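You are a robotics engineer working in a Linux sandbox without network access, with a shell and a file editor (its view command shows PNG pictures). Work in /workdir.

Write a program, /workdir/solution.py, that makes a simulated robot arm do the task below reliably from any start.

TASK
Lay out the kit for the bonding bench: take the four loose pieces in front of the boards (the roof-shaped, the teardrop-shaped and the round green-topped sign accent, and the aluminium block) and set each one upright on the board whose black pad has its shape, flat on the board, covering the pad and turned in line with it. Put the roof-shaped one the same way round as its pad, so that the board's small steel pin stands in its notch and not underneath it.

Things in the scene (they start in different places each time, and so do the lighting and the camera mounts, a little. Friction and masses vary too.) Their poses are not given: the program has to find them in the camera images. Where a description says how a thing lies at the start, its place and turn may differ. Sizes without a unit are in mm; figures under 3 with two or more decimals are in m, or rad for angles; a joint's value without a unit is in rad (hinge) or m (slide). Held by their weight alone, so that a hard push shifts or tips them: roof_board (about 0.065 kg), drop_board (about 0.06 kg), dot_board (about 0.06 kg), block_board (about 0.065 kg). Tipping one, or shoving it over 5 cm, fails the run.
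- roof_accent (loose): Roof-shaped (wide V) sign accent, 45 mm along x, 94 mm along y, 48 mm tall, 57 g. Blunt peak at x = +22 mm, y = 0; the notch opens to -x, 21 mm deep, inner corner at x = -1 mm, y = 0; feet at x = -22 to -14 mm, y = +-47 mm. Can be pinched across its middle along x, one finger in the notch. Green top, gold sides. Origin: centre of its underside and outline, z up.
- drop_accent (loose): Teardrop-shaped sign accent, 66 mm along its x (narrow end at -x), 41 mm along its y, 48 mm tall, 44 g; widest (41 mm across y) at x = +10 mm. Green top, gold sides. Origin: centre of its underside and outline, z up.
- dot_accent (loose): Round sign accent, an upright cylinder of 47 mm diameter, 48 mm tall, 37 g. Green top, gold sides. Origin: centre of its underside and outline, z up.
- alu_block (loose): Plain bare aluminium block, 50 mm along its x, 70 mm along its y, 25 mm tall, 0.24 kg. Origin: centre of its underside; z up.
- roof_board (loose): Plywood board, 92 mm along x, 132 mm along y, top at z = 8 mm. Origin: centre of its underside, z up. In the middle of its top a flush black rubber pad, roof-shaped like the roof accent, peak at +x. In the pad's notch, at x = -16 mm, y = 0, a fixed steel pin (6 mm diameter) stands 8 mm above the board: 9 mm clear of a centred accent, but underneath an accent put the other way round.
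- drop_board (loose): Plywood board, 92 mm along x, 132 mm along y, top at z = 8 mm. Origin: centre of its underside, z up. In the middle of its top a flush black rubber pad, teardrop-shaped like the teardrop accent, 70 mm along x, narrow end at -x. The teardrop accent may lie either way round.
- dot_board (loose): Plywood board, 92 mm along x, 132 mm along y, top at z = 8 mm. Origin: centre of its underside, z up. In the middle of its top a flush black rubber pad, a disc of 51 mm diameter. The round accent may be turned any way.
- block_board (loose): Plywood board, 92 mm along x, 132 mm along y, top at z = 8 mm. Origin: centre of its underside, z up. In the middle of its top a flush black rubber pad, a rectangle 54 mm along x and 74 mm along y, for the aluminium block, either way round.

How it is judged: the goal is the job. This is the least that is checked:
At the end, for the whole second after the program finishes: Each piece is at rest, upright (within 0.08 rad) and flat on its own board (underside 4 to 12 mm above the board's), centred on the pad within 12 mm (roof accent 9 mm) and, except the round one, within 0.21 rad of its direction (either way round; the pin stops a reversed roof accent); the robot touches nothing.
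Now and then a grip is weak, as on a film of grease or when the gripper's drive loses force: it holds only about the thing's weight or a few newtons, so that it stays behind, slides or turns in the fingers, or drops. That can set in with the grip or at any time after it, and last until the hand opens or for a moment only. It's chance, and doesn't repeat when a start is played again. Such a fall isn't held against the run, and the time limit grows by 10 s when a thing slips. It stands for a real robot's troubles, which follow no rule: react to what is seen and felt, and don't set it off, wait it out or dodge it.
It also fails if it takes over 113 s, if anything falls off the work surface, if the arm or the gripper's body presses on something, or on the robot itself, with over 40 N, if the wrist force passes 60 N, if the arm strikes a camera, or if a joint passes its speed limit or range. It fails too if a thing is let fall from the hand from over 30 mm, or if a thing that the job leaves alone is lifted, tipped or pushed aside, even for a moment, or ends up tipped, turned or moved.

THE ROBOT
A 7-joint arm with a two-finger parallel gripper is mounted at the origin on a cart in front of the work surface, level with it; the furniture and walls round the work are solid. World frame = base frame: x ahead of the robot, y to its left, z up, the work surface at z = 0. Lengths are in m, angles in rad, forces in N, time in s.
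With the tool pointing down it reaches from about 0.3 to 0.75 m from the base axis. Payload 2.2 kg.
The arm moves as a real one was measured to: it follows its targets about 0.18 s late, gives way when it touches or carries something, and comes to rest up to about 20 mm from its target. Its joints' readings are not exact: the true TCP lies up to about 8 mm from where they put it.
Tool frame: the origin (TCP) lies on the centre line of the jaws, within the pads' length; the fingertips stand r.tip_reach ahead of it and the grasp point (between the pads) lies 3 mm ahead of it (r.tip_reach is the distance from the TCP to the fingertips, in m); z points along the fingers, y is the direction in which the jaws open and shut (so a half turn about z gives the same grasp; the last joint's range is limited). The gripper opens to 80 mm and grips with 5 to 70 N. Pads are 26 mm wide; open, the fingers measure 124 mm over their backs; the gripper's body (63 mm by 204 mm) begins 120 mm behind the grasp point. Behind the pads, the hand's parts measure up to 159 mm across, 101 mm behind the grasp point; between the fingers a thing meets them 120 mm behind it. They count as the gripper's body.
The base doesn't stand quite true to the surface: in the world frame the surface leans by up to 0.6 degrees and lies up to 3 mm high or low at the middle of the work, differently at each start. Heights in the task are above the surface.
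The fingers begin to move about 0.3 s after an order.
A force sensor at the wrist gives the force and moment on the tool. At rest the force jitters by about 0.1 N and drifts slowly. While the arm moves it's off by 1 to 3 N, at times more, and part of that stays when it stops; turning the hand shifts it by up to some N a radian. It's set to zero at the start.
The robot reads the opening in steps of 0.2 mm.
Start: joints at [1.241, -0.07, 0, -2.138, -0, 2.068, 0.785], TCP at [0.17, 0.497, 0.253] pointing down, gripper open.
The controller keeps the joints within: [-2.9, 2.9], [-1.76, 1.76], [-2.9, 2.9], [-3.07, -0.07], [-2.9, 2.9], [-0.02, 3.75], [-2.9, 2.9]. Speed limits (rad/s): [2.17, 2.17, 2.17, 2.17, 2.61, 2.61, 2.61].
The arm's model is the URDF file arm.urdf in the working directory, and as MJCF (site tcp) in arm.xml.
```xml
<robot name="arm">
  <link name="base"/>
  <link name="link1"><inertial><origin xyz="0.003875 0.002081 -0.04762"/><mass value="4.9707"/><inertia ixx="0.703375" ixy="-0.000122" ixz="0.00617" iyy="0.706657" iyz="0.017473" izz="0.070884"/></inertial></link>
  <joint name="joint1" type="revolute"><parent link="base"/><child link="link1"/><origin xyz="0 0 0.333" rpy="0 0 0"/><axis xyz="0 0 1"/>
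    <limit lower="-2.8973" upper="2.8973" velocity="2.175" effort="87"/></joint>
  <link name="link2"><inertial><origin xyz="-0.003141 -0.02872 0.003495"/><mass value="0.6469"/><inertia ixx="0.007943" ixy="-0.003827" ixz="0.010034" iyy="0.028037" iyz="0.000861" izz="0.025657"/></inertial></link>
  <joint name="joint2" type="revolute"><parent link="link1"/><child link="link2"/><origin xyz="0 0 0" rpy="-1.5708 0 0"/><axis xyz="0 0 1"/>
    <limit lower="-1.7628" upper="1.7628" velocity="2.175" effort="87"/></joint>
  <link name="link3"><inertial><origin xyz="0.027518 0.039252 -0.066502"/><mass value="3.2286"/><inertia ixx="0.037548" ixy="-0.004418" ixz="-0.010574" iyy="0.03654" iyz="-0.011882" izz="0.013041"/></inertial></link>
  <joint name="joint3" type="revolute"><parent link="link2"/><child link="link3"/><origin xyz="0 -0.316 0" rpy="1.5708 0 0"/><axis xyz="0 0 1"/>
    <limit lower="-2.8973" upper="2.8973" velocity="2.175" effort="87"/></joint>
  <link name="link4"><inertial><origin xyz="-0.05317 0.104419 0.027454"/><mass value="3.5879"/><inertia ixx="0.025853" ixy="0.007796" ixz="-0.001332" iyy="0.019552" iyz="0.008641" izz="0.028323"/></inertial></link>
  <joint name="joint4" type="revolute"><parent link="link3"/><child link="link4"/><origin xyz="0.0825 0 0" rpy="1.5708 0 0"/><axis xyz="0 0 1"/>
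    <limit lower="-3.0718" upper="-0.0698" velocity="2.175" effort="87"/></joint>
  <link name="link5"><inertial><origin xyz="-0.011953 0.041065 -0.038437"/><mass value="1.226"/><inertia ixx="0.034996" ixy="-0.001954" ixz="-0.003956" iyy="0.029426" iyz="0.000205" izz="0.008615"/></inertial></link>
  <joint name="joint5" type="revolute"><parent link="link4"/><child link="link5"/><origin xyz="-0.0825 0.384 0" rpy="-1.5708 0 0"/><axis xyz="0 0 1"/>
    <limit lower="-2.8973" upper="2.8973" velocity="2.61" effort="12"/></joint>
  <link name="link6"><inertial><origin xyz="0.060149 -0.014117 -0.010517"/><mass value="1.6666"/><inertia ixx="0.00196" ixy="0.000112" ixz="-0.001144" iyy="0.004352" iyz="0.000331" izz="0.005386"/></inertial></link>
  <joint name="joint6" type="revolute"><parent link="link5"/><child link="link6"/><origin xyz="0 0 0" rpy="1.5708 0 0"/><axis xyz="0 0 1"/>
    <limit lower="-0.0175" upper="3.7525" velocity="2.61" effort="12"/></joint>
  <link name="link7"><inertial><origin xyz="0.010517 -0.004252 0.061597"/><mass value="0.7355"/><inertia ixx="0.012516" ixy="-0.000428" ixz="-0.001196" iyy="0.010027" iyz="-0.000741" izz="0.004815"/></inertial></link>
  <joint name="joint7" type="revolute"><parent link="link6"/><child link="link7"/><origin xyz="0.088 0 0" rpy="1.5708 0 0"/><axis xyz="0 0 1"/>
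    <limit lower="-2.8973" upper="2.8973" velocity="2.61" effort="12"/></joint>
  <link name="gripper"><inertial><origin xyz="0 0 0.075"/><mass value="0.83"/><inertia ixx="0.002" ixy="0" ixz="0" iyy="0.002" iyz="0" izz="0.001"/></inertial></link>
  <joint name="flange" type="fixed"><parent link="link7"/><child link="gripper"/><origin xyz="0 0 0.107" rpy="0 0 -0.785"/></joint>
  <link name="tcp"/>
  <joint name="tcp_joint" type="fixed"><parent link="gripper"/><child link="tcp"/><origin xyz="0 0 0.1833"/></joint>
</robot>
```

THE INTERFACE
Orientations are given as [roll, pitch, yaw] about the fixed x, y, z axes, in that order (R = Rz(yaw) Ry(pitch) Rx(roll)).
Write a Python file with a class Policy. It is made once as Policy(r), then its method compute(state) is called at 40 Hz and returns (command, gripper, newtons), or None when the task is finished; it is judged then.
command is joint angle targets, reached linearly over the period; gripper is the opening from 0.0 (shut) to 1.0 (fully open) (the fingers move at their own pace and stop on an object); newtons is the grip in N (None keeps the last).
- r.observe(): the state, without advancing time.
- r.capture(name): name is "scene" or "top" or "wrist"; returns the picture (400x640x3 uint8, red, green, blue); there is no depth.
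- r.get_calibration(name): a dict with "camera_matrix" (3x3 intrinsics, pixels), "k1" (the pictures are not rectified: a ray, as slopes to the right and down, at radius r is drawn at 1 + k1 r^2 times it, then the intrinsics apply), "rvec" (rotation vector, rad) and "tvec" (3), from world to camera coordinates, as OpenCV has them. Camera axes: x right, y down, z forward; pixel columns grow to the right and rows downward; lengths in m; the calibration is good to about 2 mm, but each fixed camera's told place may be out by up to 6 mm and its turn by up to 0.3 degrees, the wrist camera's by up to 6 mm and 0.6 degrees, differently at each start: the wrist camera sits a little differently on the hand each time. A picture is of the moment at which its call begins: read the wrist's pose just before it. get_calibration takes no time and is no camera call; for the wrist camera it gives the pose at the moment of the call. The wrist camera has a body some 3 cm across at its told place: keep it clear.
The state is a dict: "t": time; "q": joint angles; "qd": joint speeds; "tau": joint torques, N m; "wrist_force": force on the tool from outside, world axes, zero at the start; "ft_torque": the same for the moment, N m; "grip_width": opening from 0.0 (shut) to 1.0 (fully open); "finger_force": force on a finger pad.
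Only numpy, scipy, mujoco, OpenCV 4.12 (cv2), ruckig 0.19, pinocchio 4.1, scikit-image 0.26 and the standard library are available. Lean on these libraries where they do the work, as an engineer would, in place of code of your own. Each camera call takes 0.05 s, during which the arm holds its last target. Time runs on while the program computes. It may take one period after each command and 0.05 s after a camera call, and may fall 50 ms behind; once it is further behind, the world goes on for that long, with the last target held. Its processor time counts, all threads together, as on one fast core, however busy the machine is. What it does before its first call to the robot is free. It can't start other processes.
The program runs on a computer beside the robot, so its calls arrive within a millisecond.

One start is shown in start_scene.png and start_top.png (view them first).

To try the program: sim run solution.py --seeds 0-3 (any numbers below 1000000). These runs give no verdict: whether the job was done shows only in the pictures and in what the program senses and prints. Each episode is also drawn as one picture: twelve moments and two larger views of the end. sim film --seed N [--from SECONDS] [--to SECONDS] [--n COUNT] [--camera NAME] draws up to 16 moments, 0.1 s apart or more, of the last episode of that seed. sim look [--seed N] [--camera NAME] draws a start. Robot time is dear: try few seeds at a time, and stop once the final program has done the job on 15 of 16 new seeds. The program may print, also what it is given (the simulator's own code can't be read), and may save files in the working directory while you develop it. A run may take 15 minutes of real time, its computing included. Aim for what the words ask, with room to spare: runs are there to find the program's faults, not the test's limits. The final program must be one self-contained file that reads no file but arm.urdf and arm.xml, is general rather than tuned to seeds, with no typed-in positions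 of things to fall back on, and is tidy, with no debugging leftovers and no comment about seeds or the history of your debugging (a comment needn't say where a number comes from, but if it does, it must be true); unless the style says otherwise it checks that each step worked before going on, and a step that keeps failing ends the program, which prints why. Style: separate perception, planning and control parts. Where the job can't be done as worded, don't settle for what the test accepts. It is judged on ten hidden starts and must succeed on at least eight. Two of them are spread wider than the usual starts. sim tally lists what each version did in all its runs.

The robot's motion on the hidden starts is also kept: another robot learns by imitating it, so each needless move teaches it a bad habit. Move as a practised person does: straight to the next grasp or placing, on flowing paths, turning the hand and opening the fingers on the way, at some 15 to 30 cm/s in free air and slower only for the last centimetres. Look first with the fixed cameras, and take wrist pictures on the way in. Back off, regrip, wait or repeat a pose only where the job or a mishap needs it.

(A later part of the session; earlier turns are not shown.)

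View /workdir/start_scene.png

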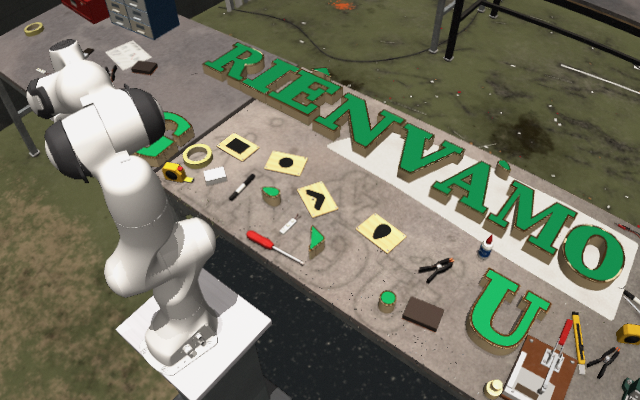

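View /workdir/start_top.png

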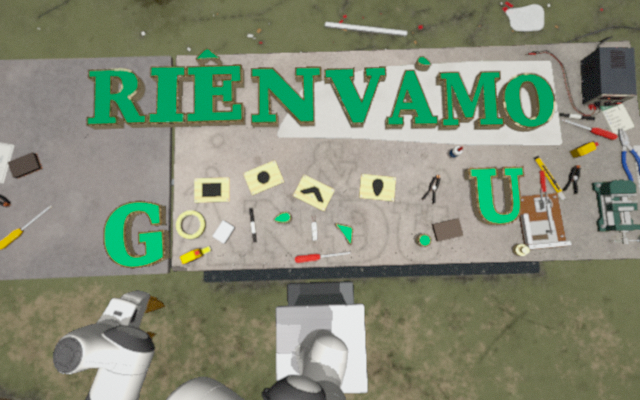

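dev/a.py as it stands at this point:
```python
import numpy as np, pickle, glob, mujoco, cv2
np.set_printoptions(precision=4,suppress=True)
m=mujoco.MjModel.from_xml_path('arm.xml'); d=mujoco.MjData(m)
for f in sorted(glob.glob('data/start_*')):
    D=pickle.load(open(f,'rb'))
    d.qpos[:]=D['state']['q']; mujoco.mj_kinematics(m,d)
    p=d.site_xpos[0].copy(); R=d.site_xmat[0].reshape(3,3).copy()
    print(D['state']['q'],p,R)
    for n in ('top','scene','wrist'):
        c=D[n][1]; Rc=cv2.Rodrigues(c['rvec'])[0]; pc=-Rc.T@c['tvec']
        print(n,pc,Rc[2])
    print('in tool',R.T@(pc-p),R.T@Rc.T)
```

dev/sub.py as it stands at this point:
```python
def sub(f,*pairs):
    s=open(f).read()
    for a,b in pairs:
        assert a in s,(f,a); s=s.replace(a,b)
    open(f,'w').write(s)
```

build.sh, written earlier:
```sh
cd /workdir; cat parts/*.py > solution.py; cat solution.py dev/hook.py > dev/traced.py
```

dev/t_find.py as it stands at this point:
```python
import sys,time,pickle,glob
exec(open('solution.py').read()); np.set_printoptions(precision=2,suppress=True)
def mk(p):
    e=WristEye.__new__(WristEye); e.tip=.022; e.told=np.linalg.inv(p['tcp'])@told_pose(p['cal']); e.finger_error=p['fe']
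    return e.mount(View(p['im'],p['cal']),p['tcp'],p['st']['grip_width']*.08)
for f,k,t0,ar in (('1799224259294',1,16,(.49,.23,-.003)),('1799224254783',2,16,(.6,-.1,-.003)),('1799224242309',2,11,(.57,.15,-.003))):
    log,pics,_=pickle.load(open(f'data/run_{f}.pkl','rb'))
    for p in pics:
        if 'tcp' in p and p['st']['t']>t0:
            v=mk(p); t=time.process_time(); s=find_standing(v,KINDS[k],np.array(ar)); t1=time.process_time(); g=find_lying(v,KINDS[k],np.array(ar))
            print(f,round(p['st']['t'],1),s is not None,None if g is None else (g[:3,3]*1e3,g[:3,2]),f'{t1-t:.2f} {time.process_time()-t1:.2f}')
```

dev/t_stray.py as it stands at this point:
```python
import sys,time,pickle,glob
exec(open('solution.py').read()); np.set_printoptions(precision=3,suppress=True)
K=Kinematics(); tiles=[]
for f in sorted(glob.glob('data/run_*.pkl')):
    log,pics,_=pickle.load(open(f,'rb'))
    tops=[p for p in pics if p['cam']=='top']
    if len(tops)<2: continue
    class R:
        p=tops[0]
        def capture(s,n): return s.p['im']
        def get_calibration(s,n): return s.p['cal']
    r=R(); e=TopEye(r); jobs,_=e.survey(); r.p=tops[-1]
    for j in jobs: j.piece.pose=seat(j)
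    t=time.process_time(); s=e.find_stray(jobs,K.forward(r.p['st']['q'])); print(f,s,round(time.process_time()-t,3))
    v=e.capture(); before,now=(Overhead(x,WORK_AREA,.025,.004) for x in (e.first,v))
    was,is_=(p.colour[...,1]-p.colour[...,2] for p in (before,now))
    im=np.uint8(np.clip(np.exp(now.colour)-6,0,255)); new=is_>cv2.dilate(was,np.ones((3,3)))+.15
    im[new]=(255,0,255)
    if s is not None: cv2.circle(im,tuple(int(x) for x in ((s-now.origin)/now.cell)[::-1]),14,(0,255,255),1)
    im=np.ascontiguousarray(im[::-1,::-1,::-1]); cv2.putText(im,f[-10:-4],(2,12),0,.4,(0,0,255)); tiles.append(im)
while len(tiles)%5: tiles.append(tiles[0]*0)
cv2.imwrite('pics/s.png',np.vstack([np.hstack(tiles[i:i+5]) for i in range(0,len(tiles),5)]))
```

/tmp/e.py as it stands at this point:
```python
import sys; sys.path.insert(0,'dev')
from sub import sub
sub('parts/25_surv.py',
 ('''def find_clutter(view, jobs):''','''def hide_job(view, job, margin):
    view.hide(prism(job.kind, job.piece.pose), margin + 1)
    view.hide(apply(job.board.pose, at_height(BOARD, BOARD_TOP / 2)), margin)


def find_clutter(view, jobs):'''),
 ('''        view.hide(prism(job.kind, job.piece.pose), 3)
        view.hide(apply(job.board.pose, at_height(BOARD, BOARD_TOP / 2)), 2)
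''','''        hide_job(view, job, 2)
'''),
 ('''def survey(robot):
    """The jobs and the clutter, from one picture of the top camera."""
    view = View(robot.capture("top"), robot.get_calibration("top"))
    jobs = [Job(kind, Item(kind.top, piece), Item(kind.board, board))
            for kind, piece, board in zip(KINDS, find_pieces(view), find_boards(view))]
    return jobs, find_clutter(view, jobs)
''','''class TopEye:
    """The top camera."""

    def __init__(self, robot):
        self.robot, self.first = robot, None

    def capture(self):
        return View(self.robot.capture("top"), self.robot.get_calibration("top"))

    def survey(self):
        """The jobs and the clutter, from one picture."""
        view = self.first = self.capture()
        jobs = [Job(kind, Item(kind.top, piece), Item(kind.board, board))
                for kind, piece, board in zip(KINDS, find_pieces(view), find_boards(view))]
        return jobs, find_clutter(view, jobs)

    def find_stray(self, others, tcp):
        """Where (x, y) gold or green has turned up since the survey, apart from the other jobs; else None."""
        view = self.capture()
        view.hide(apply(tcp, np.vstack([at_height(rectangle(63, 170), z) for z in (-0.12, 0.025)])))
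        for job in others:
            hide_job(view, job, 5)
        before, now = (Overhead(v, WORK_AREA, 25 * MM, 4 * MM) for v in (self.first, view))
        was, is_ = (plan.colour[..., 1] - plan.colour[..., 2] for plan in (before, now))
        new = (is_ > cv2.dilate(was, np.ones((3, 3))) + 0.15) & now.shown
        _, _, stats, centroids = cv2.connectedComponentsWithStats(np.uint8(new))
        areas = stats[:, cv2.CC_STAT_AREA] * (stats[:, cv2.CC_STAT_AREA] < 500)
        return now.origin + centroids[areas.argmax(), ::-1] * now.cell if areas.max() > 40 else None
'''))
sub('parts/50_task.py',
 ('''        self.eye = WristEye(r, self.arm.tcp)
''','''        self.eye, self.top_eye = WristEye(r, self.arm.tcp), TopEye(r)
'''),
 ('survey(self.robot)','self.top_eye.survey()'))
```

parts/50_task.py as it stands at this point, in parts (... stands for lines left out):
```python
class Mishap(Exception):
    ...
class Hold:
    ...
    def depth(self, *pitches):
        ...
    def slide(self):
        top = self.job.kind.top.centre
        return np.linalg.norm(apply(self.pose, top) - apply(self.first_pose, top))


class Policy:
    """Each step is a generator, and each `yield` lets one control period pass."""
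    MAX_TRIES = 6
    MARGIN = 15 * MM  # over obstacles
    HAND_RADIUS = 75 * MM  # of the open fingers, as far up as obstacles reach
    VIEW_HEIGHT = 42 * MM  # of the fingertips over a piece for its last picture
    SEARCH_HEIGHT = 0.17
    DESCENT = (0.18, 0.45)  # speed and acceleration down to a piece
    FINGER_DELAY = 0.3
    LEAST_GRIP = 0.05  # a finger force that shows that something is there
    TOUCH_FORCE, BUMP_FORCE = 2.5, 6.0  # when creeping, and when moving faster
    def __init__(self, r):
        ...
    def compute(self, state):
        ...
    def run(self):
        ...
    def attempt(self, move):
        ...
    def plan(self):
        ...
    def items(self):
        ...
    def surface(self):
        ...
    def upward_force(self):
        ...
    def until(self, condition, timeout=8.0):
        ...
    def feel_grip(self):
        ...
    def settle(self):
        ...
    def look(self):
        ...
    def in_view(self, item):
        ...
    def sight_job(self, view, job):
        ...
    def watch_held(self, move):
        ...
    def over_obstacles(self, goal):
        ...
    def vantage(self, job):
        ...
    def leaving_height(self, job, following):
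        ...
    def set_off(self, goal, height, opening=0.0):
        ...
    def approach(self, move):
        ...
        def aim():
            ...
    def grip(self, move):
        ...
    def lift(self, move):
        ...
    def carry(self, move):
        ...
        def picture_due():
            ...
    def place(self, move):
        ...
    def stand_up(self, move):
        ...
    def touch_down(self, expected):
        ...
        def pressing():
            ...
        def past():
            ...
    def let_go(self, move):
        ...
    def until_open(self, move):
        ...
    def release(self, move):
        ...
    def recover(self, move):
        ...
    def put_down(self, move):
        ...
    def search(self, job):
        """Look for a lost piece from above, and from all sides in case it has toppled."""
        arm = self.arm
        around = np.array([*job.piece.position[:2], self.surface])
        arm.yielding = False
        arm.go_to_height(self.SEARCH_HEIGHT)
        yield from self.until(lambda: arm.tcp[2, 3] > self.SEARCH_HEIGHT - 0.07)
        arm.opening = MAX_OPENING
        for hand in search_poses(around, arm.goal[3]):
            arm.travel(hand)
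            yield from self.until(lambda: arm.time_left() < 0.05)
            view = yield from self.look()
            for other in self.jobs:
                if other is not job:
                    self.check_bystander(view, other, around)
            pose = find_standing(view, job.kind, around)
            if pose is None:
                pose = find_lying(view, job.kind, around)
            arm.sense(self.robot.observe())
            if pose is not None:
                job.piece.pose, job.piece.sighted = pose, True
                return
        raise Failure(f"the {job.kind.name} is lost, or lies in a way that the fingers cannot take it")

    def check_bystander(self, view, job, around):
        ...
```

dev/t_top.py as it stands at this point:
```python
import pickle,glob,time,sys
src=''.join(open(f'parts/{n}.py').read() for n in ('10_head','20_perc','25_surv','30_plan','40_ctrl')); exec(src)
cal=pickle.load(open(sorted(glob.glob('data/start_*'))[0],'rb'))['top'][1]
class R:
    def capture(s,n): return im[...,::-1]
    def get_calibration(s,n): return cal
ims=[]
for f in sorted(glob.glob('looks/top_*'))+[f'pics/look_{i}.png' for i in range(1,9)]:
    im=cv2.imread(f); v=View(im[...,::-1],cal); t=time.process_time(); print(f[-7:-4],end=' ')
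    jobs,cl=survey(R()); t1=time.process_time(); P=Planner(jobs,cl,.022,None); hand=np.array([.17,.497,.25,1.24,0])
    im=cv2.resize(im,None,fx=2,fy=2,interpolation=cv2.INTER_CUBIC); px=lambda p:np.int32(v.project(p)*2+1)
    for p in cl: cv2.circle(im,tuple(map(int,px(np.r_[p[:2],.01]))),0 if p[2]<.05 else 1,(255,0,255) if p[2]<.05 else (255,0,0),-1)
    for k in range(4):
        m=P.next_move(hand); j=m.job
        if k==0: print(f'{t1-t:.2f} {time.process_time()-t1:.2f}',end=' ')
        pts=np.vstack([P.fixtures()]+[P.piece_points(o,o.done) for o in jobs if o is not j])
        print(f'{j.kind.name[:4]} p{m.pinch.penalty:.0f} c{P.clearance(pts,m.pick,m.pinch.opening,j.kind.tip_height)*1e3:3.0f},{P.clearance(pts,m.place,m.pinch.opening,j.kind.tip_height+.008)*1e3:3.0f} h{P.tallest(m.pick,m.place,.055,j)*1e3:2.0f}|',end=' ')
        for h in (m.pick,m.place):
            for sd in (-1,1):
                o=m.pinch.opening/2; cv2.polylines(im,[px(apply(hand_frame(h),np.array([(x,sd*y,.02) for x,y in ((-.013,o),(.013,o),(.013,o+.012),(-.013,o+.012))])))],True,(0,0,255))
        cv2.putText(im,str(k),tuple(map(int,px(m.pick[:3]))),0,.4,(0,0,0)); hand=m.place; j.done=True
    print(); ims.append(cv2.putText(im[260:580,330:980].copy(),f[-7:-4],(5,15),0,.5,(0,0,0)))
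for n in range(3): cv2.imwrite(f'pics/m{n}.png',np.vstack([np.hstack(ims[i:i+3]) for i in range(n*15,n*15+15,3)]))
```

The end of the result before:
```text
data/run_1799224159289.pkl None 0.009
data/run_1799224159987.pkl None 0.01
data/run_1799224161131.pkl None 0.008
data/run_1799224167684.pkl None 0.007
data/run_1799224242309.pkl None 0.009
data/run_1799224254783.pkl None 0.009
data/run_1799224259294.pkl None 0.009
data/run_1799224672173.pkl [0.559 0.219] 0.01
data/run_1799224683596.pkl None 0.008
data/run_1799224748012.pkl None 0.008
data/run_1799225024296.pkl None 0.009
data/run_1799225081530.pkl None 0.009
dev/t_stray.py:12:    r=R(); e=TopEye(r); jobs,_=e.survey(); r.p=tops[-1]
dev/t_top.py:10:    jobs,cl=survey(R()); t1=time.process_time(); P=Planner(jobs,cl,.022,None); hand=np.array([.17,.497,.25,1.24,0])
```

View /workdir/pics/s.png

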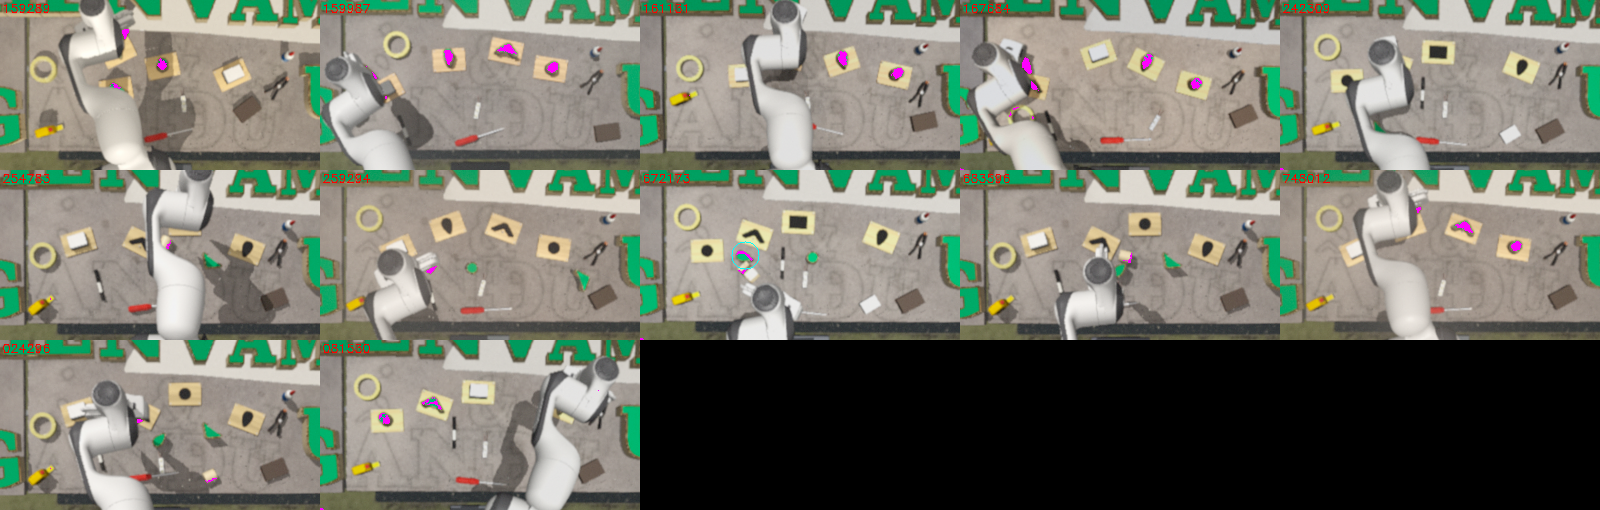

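```bash
cd /workdir && cat > /tmp/a.py <<'EOF'
import pickle
exec(open('solution.py').read()); np.set_printoptions(precision=2,suppress=True,linewidth=200)
T=[]
for f in ('1799225024296','1799224683596','1799224672173'):
    log,pics,_=pickle.load(open(f'data/run_{f}.pkl','rb'))
    tops=[p for p in pics if p['cam']=='top']
    a,b=(Overhead(View(p['im'],p['cal']),WORK_AREA,.025,.004) for p in (tops[0],tops[-1]))
    row=[np.uint8(np.clip(np.exp(b.colour)-6,0,255))[...,::-1]]
    for mix in ((0,1,-1),(0.5,0.5,-1)):
        d=(b.colour-a.colour)@np.float32(mix); row.append(cv2.cvtColor(np.uint8(np.clip(d/.2*255,0,255)),cv2.COLOR_GRAY2BGR))
    T.append(np.hstack([r[::-1,::-1] for r in row]))
    if f=='1799225024296':
        print(((b.colour-a.colour)@np.float32((0,1,-1)))[24:42,104:122])
cv2.imwrite('pics/s.png',cv2.resize(np.vstack(T),None,fx=2,fy=2,interpolation=cv2.INTER_NEAREST))
EOF
python3 /tmp/a.py
```

View /workdir/pics/s.png

```text
[[-0.01 -0.02  0.01 -0.    0.    0.01  0.01  0.   -0.01 -0.02  0.01  0.02  0.01  0.01  0.01 -0.   -0.01 -0.03]
 [ 0.04 -0.02 -0.03  0.01  0.01  0.03  0.01  0.02 -0.    0.03  0.   -0.02 -0.    0.01  0.    0.01  0.02 -0.01]
 [-0.01 -0.03  0.02  0.02 -0.01  0.03  0.06  0.08  0.1   0.08 -0.    0.01  0.01 -0.    0.   -0.    0.01  0.02]
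 [ 0.01  0.01 -0.01  0.02  0.05  0.1   0.15  0.15  0.17  0.13  0.07 -0.01  0.01  0.    0.    0.    0.02 -0.01]
 [ 0.01  0.01  0.03  0.1   0.15  0.17  0.17  0.17  0.16  0.15  0.12  0.02  0.01  0.   -0.    0.01  0.01 -0.  ]
 [ 0.04  0.05  0.1   0.17  0.16  0.17  0.16  0.16  0.14  0.13  0.17  0.08  0.    0.   -0.01  0.   -0.02  0.01]
 [ 0.13  0.14  0.16  0.16  0.15  0.15  0.16  0.16  0.13  0.13  0.16  0.13  0.02 -0.01 -0.02  0.02 -0.02  0.01]
 [ 0.17  0.16  0.16  0.15  0.14  0.14  0.14  0.14  0.12  0.12  0.15  0.15  0.09  0.02 -0.01  0.04  0.01  0.01]
 [ 0.15  0.14  0.13  0.15  0.14  0.12  0.13  0.12  0.1   0.13  0.13  0.15  0.13  0.05  0.02  0.01  0.02 -0.03]
 [ 0.14  0.16  0.13  0.15  0.13  0.12  0.13  0.13  0.12  0.11  0.12  0.13  0.13  0.06  0.04 -0.    0.05 -0.02]
 [ 0.14  0.14  0.12  0.13  0.13  0.12  0.12  0.12  0.12  0.11  0.11  0.12  0.12  0.08  0.02  0.01  0.   -0.  ]
 [ 0.14  0.13  0.11  0.11  0.12  0.12  0.13  0.12  0.12  0.11  0.11  0.12  0.12  0.1   0.03  0.01 -0.   -0.  ]
 [ 0.15  0.13  0.12  0.12  0.12  0.12  0.13  0.12  0.13  0.11  0.13  0.12  0.12  0.09  0.03  0.01  0.01  0.  ]
 [ 0.12  0.13  0.12  0.12  0.12  0.13  0.11  0.13  0.12  0.13  0.11  0.11  0.07  0.03  0.02 -0.02  0.    0.  ]
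 [ 0.09  0.13  0.13  0.13  0.13  0.13  0.13  0.13  0.11  0.1   0.07  0.03  0.   -0.01 -0.01  0.   -0.01 -0.01]
 [ 0.04  0.09  0.15  0.14  0.13  0.11  0.13  0.1   0.09  0.04  0.   -0.01  0.    0.    0.01 -0.01  0.01  0.01]
 [ 0.    0.07  0.15  0.14  0.13  0.1   0.07  0.03  0.01  0.   -0.   -0.   -0.01  0.02 -0.   -0.02  0.01 -0.01]
 [ 0.01  0.01  0.08  0.1   0.05  0.02  0.01  0.    0.   -0.   -0.01 -0.01  0.    0.01  0.   -0.01 -0.    0.01]]
```

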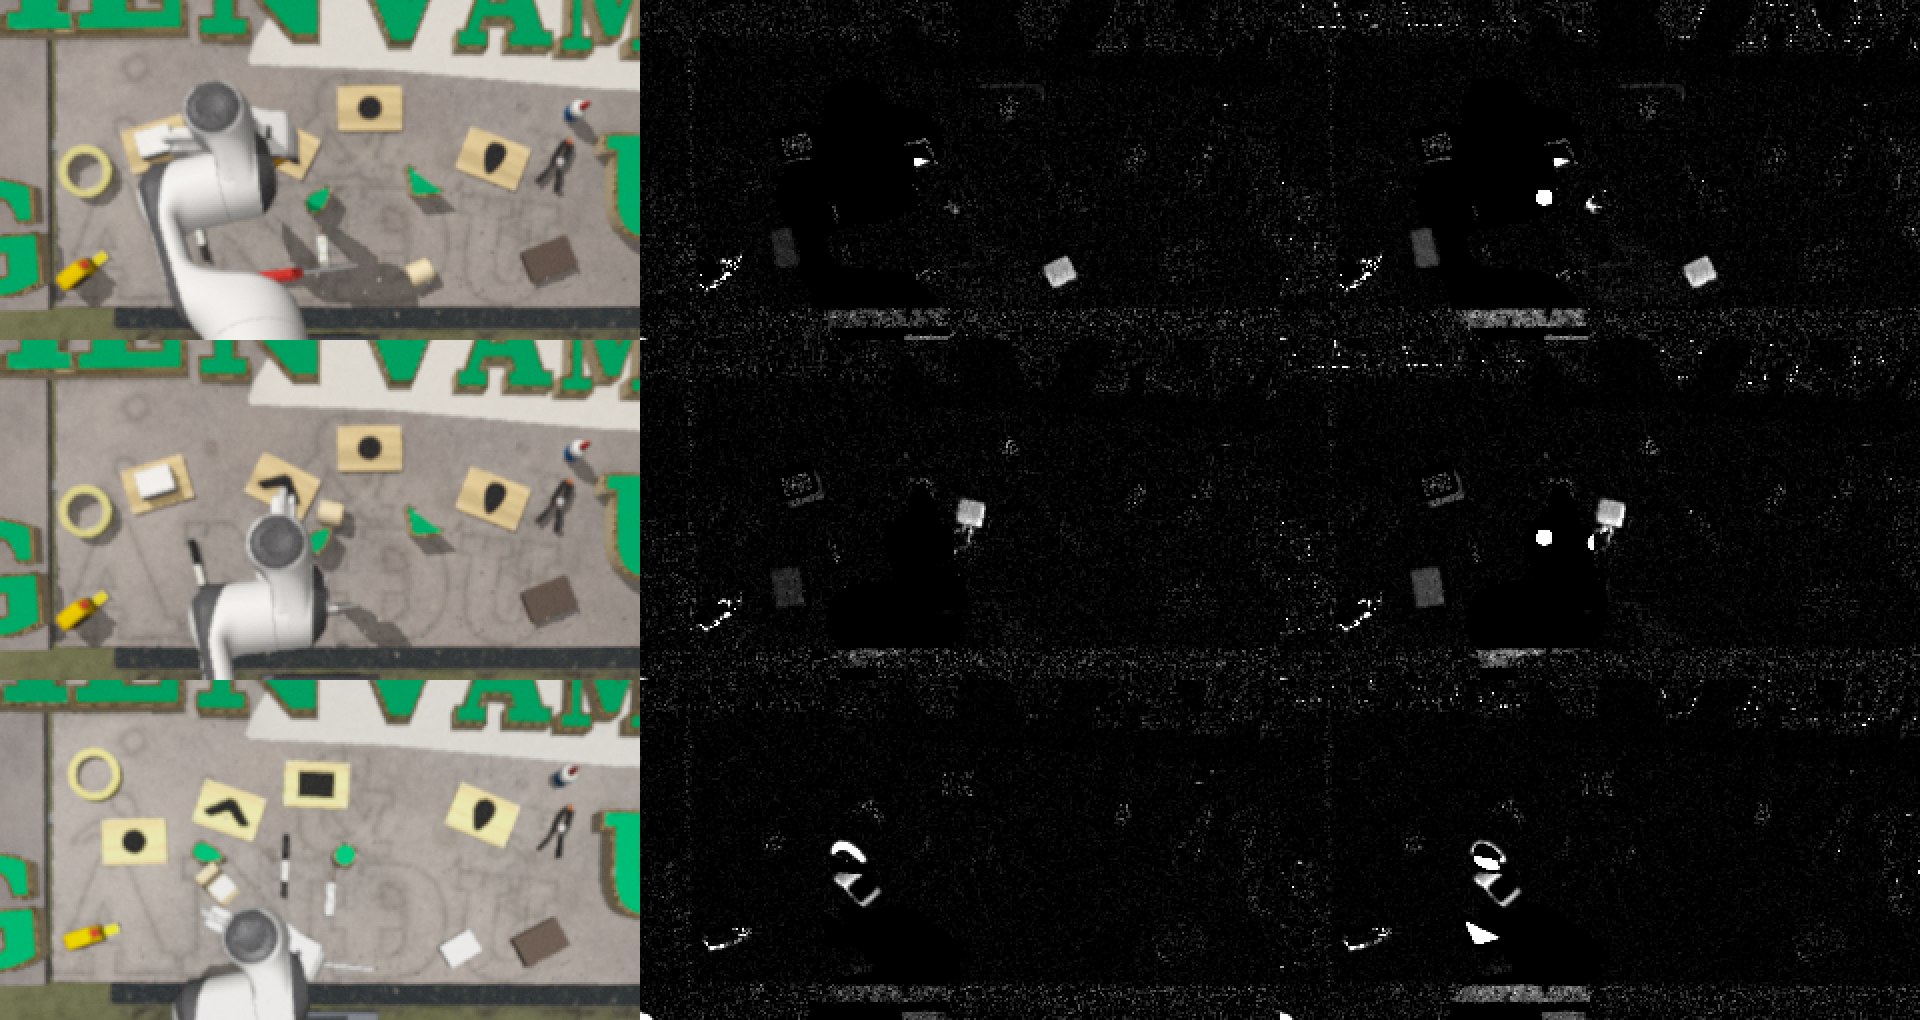

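```bash
cd /workdir && cat > /tmp/e.py <<'EOF'
import sys; sys.path.insert(0,'dev')
from sub import sub
sub('parts/25_surv.py',
 ('''        was, is_ = (plan.colour[..., 1] - plan.colour[..., 2] for plan in (before, now))
        new = (is_ > cv2.dilate(was, np.ones((3, 3))) + 0.15) & now.shown
''','''        old_hue, hue = (cv2.medianBlur(plan.colour[..., 1] - plan.colour[..., 2], 3) for plan in (before, now))
        new = (hue > np.maximum(old_hue, np.median(old_hue)) + 0.07) & now.shown
'''))
sub('parts/50_task.py',
 ('''        """Look for a lost piece from above, and from all sides in case it has toppled."""
        arm = self.arm
''','''        """Look for a lost piece from above, and from all sides in case it has toppled.

        Before each wrist picture the top camera is asked whether it has rolled somewhere else.
        """
        arm, others = self.arm, [other for other in self.jobs if other is not job]
'''),
 ('''        for hand in search_poses(around, arm.goal[3]):
            arm.travel(hand)
            yield from self.until(lambda: arm.time_left() < 0.05)
            view = yield from self.look()
            for other in self.jobs:
                if other is not job:
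                    self.check_bystander(view, other, around)
''','''        hands = search_poses(around, arm.goal[3])
        for _ in range(self.MAX_LOOKS):
            yield CAPTURE_TIME
            stray = self.top_eye.find_stray(others, arm.tcp) if job.kind.toppled else None
            arm.sense(self.robot.observe())
            if stray is not None and np.linalg.norm(stray - around[:2]) > 0.06:
                around = np.r_[stray, self.surface]
                hands = search_poses(around, arm.goal[3])
            hand = next(hands, None)
            if hand is None:
                break
            arm.travel(hand)
            yield from self.until(lambda: arm.time_left() < 0.05)
            view = yield from self.look()
            for other in others:
                self.check_bystander(view, other, around)
'''),
 ('''    MAX_TRIES = 6
''','''    MAX_TRIES, MAX_LOOKS = 6, 10
'''))
EOF
python3 /tmp/e.py && sh dev/build.sh && sed -i 's/jobs,cl=survey(R())/jobs,cl=TopEye(R()).survey()/' dev/t_top.py && sed -i "s/    for j in jobs: j.piece.pose=seat(j)/    for j in jobs:\n        if fit_outline(e.capture(),j.kind.top,j.piece.pose,ON_SURFACE).agreement<.5: j.piece.pose=seat(j)/" dev/t_stray.py && OMP_NUM_THREADS=1 python3 dev/t_stray.py
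```

```text
data/run_1799224159289.pkl None 0.011
data/run_1799224159987.pkl None 0.009
data/run_1799224161131.pkl None 0.009
data/run_1799224167684.pkl [0.454 0.421] 0.009
data/run_1799224242309.pkl None 0.008
data/run_1799224254783.pkl [ 0.6   -0.033] 0.008
data/run_1799224259294.pkl None 0.008
data/run_1799224672173.pkl None 0.008
data/run_1799224683596.pkl [ 0.56  -0.027] 0.008
data/run_1799224748012.pkl None 0.008
data/run_1799225024296.pkl [ 0.354 -0.202] 0.008
data/run_1799225081530.pkl None 0.009
```

```bash
cd /workdir && cat > /tmp/e.py <<'EOF'
import sys; sys.path.insert(0,'dev')
from sub import sub
sub('parts/25_surv.py',
 ('''        new = (hue > np.maximum(old_hue, np.median(old_hue)) + 0.07) & now.shown
''','''        bench = np.median(old_hue)
        new = (old_hue < bench + 0.04) & (hue > bench + 0.08) & now.shown
'''),
 ('Where (x, y) gold or green has turned up since the survey, apart from the other jobs; else None.','Where (x, y) the bench has turned gold or green since the survey, other jobs apart; else None.'))
EOF
python3 /tmp/e.py && sh dev/build.sh && OMP_NUM_THREADS=1 python3 dev/t_stray.py && (cat dev/traced.py; echo 'WHO=("roun",); MODES=[(.7,1.2,.25,.007)]'; cat dev/inject.py) > dev/faults.py && sim run dev/faults.py --seeds 11
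```

```text
data/run_1799224159289.pkl None 0.01
data/run_1799224159987.pkl None 0.009
data/run_1799224161131.pkl None 0.01
data/run_1799224167684.pkl None 0.01
data/run_1799224242309.pkl None 0.011
data/run_1799224254783.pkl [ 0.6   -0.033] 0.01
data/run_1799224259294.pkl None 0.01
data/run_1799224672173.pkl None 0.01
data/run_1799224683596.pkl [ 0.56  -0.027] 0.01
data/run_1799224748012.pkl None 0.011
data/run_1799225024296.pkl [ 0.354 -0.202] 0.011
data/run_1799225081530.pkl None 0.011
seed 11: ran (55.33 s, 0.92 s of it while the program computed)
  peaks (forces smoothed over 0.04 s; joint_speed as a share of its limit): {'wrist_N': 5.1, 'joint_speed': 0.72}
  printed:
    inject round accent at 10.5 (0.7, 1.2, 0.25, 0.007)
    10.9 s: the round accent slipped out of the fingers.
    /workdir/data/run_1799225284762.pkl
    mount [-3.3  2.   0.4] 3
    roof  True 1 [2.9 1.1 1.3] -0.006 | teard True 1 [-0.8 -1.5 -0.9] 0.02 | round True 3 [ 2.8 -1.2  0. ] 0.0 | alumi True 1 [ 1.7 -0.4  0.5] 0.004 | 
seed 11 drawn, picture: /workdir/pics/film_23_11.png
1 run
```

View /workdir/pics/film_23_11.png

```bash
cd /workdir && python3 - <<'EOF'
import pickle,numpy as np
log,pics,_=pickle.load(open('data/run_1799225284762.pkl','rb'))
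p=None
for l in log:
    s='/'.join(l['step'].split('/')[:3]).replace('/until','').replace('/look','')
    if s!=p: print(f"{l['t']:.1f} {s}",np.round(l['ref'],2)); p=s
EOF
```

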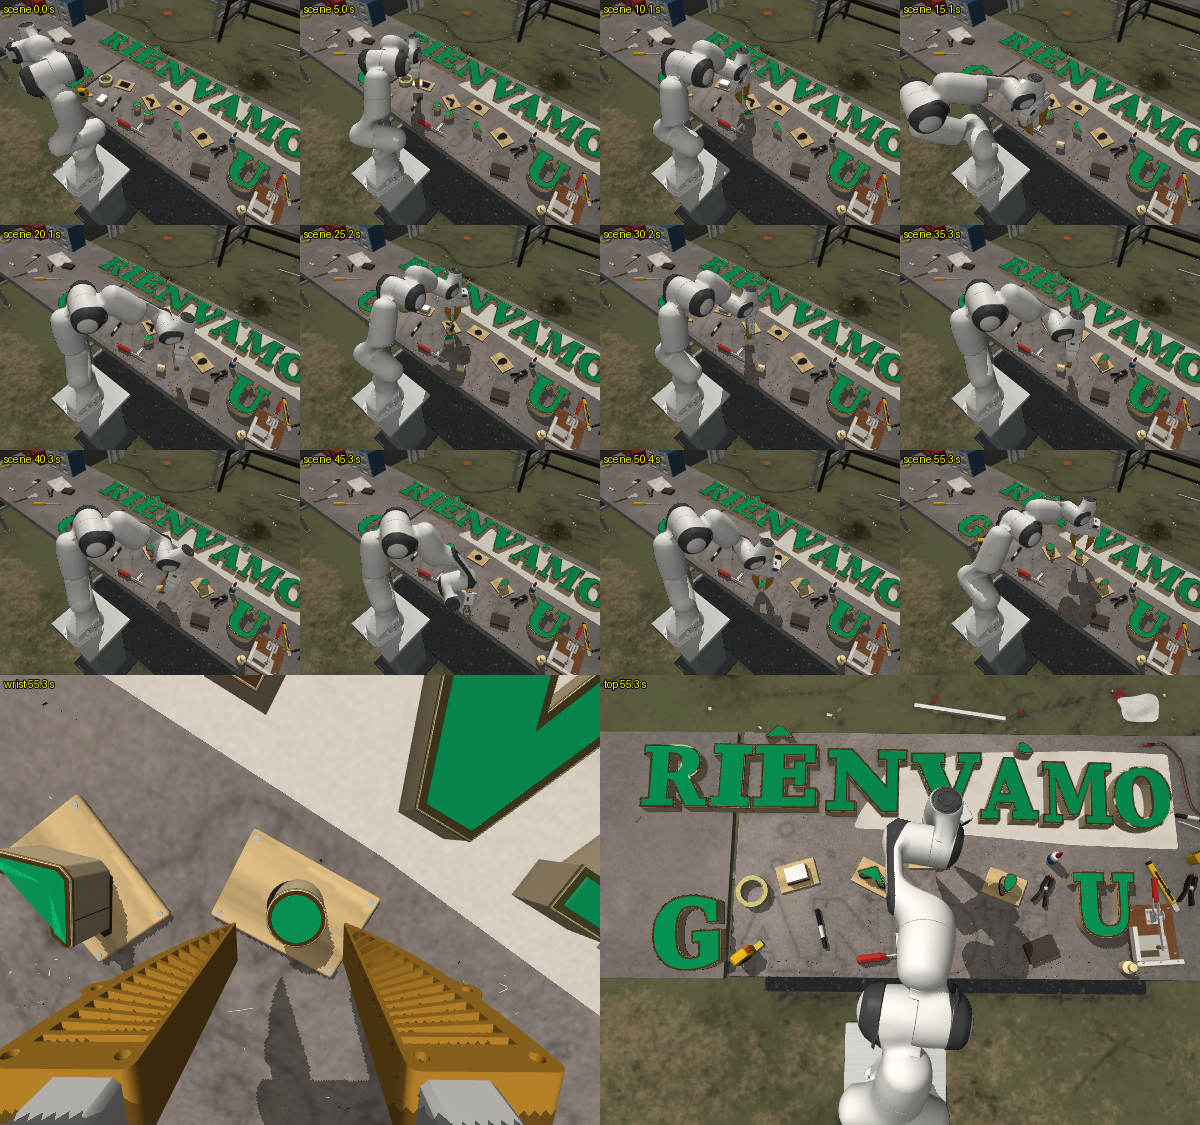

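```text
0.0 attempt/approach [0.17 0.5  0.25 1.24 0.  ]
1.4 attempt/approach/aim [0.27 0.43 0.17 0.77 0.  ]
1.4 attempt/approach [0.28 0.42 0.17 0.74 0.  ]
2.5 attempt/approach/aim [0.42 0.35 0.09 0.15 0.  ]
2.6 attempt/grip [0.42 0.35 0.09 0.15 0.  ]
3.4 attempt/lift/watch_held [0.42 0.35 0.02 0.16 0.  ]
3.5 attempt/lift [0.42 0.35 0.02 0.16 0.  ]
3.8 attempt/lift/watch_held [0.42 0.35 0.04 0.16 0.  ]
3.8 attempt/carry/set_off [0.42 0.35 0.05 0.16 0.  ]
3.9 attempt/carry [0.42 0.35 0.06 0.16 0.  ]
4.6 attempt/carry/watch_held [ 0.48  0.34  0.08 -0.24  0.  ]
4.6 attempt/place [ 0.48  0.34  0.08 -0.28  0.  ]
5.4 attempt/place/watch_held [ 0.62  0.32  0.07 -1.27  0.  ]
5.4 attempt/place/touch_down [ 0.62  0.32  0.07 -1.28  0.  ]
6.2 attempt/release/let_go [ 0.63  0.33  0.03 -1.3   0.  ]
6.2 attempt/release_open [ 0.63  0.33  0.03 -1.3   0.  ]
6.6 attempt/release [ 0.63  0.33  0.03 -1.3   0.  ]
6.9 attempt/approach [ 0.63  0.33  0.04 -1.3   0.  ]
7.6 attempt/approach/aim [ 0.59  0.24  0.11 -1.4   0.  ]
7.6 attempt/approach [ 0.58  0.24  0.11 -1.41  0.  ]
8.1 attempt/approach/aim [ 0.52  0.12  0.11 -1.54  0.  ]
8.1 attempt/grip [ 0.52  0.12  0.11 -1.55  0.  ]
9.2 attempt/lift/watch_held [ 0.51  0.11  0.03 -1.58  0.  ]
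9.2 attempt/lift [ 0.51  0.11  0.03 -1.58  0.  ]
9.5 attempt/lift/watch_held [ 0.51  0.11  0.05 -1.58  0.  ]
9.5 attempt/carry/set_off [ 0.51  0.11  0.06 -1.58  0.  ]
9.7 attempt/carry [ 0.51  0.11  0.08 -1.58  0.  ]
10.3 attempt/carry/watch_held [ 0.57  0.04  0.1  -1.58  0.  ]
10.3 attempt/carry [ 0.58  0.04  0.1  -1.58  0.  ]
10.4 attempt/carry/watch_held [ 0.6   0.02  0.1  -1.58  0.  ]
10.4 attempt/place [ 0.6   0.01  0.1  -1.58  0.  ]
10.9 attempt/recover/search [ 0.69 -0.09  0.1  -1.58  0.  ]
18.8 attempt/approach [ 0.28 -0.38  0.17 -0.01  0.  ]
20.1 attempt/approach/aim [ 0.41 -0.29  0.13 -1.12  0.  ]
20.1 attempt/approach [ 0.41 -0.29  0.13 -1.15  0.  ]
21.0 attempt/approach/aim [ 0.52 -0.21  0.11 -2.21  0.  ]
21.0 attempt/grip [ 0.53 -0.21  0.1  -2.22  0.  ]
22.0 attempt/lift/watch_held [ 0.53 -0.2   0.03 -2.24  0.  ]
22.0 attempt/lift [ 0.53 -0.2   0.03 -2.24  0.  ]
22.4 attempt/lift/watch_held [ 0.53 -0.2   0.05 -2.24  0.  ]
22.4 attempt/carry [ 0.53 -0.2   0.06 -2.24  0.  ]
23.2 attempt/carry/watch_held [ 0.55 -0.15  0.1  -1.7   0.  ]
23.2 attempt/carry [ 0.55 -0.15  0.1  -1.67  0.  ]
24.0 attempt/carry/watch_held [ 0.59 -0.06  0.1  -0.62  0.  ]
24.0 attempt/carry [ 0.59 -0.06  0.1  -0.59  0.  ]
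24.2 attempt/carry/watch_held [ 0.6  -0.04  0.1  -0.28  0.  ]
24.2 attempt/place [ 0.6  -0.03  0.1  -0.25  0.  ]
25.1 attempt/place/watch_held [0.62 0.06 0.1  0.81 0.  ]
25.1 attempt/place/touch_down [0.63 0.06 0.1  0.82 0.  ]
26.3 attempt/release/let_go [0.63 0.06 0.04 0.84 0.  ]
26.3 attempt/release_open [0.63 0.06 0.04 0.84 0.  ]
26.7 attempt/release [0.63 0.06 0.04 0.84 0.  ]
27.1 attempt/approach [0.63 0.06 0.07 0.84 0.  ]
28.3 attempt/approach/aim [0.55 0.02 0.11 1.91 0.  ]
28.3 attempt/approach [0.54 0.02 0.11 1.95 0.  ]
28.6 attempt/approach/aim [0.52 0.01 0.11 2.29 0.  ]
28.6 attempt/grip [0.52 0.01 0.11 2.31 0.  ]
29.6 attempt/lift/watch_held [0.51 0.   0.03 2.38 0.  ]
29.7 attempt/lift [0.51 0.   0.03 2.38 0.  ]
30.0 attempt/lift/watch_held [0.51 0.   0.05 2.38 0.  ]
30.0 attempt/carry [0.51 0.   0.05 2.38 0.  ]
30.8 attempt/carry/watch_held [ 0.53 -0.07  0.08  1.85  0.  ]
30.8 attempt/carry [ 0.53 -0.07  0.08  1.82  0.  ]
31.6 attempt/carry/watch_held [ 0.56 -0.21  0.08  0.77  0.  ]
31.7 attempt/place [ 0.57 -0.23  0.08  0.63  0.  ]
32.5 attempt/place/watch_held [ 0.59 -0.36  0.08 -0.36  0.  ]
32.5 attempt/place/touch_down [ 0.59 -0.36  0.08 -0.37  0.  ]
33.2 attempt/release/let_go [ 0.6  -0.36  0.04 -0.41  0.  ]
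33.2 attempt/release_open [ 0.6  -0.36  0.04 -0.41  0.  ]
33.6 attempt/release [ 0.6  -0.36  0.04 -0.41  0.  ]
34.0 attempt/approach/set_off [ 0.6  -0.36  0.07 -0.41  0.  ]
35.4 attempt/approach [ 0.4  -0.22  0.1  -1.11  0.  ]
36.3 attempt/approach/aim [ 0.39 -0.21  0.1  -1.13  0.33]
36.3 attempt/approach [ 0.39 -0.21  0.1  -1.13  0.34]
37.2 attempt/approach/aim [ 0.39 -0.21  0.1  -1.14  0.76]
37.2 attempt/grip [ 0.39 -0.21  0.1  -1.14  0.76]
38.3 attempt/lift/watch_held [ 0.38 -0.21  0.02 -1.14  0.79]
38.3 attempt/lift [ 0.38 -0.21  0.02 -1.14  0.79]
38.6 attempt/lift/watch_held [ 0.38 -0.21  0.04 -1.14  0.79]
38.6 attempt/stand_up/set_off [ 0.38 -0.21  0.04 -1.14  0.79]
42.3 attempt/stand_up/put_down [ 0.39 -0.18  0.08  0.42 -0.  ]
45.6 attempt/stand_up_open [ 0.4  -0.18  0.02  0.47 -0.79]
46.0 attempt/approach/set_off [ 0.4  -0.18  0.03  0.47 -0.79]
48.6 attempt/approach/aim [ 0.4  -0.18  0.1   0.47 -0.  ]
48.6 attempt/approach [ 0.4  -0.18  0.1   0.48 -0.  ]
48.9 attempt/approach/aim [ 0.4  -0.18  0.1   0.49 -0.  ]
48.9 attempt/grip [ 0.41 -0.18  0.1   0.49 -0.  ]
50.0 attempt/lift/watch_held [ 0.41 -0.18  0.03  0.49  0.  ]
50.0 attempt/lift [ 0.41 -0.18  0.03  0.49  0.  ]
50.3 attempt/lift/watch_held [ 0.41 -0.18  0.05  0.49  0.  ]
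50.4 attempt/carry [ 0.41 -0.18  0.05  0.49  0.  ]
51.1 attempt/carry/watch_held [ 0.51 -0.15  0.08  0.49  0.  ]
51.1 attempt/carry [ 0.52 -0.15  0.08  0.49  0.  ]
51.3 attempt/carry/watch_held [ 0.55 -0.14  0.08  0.49  0.  ]
51.3 attempt/place [ 0.56 -0.14  0.08  0.49  0.  ]
51.8 attempt/place/watch_held [ 0.69 -0.12  0.08  0.49  0.  ]
51.9 attempt/place/touch_down [ 0.69 -0.12  0.07  0.49  0.  ]
52.5 attempt/release/let_go [ 0.7  -0.11  0.04  0.49  0.  ]
52.5 attempt/release_open [ 0.7  -0.11  0.04  0.49  0.  ]
52.9 attempt/release [ 0.7  -0.11  0.04  0.49  0.  ]
53.4 settle [ 0.7  -0.11  0.07  0.49  0.  ]
53.8  [ 0.7  -0.11  0.11  0.49  0.  ]
```

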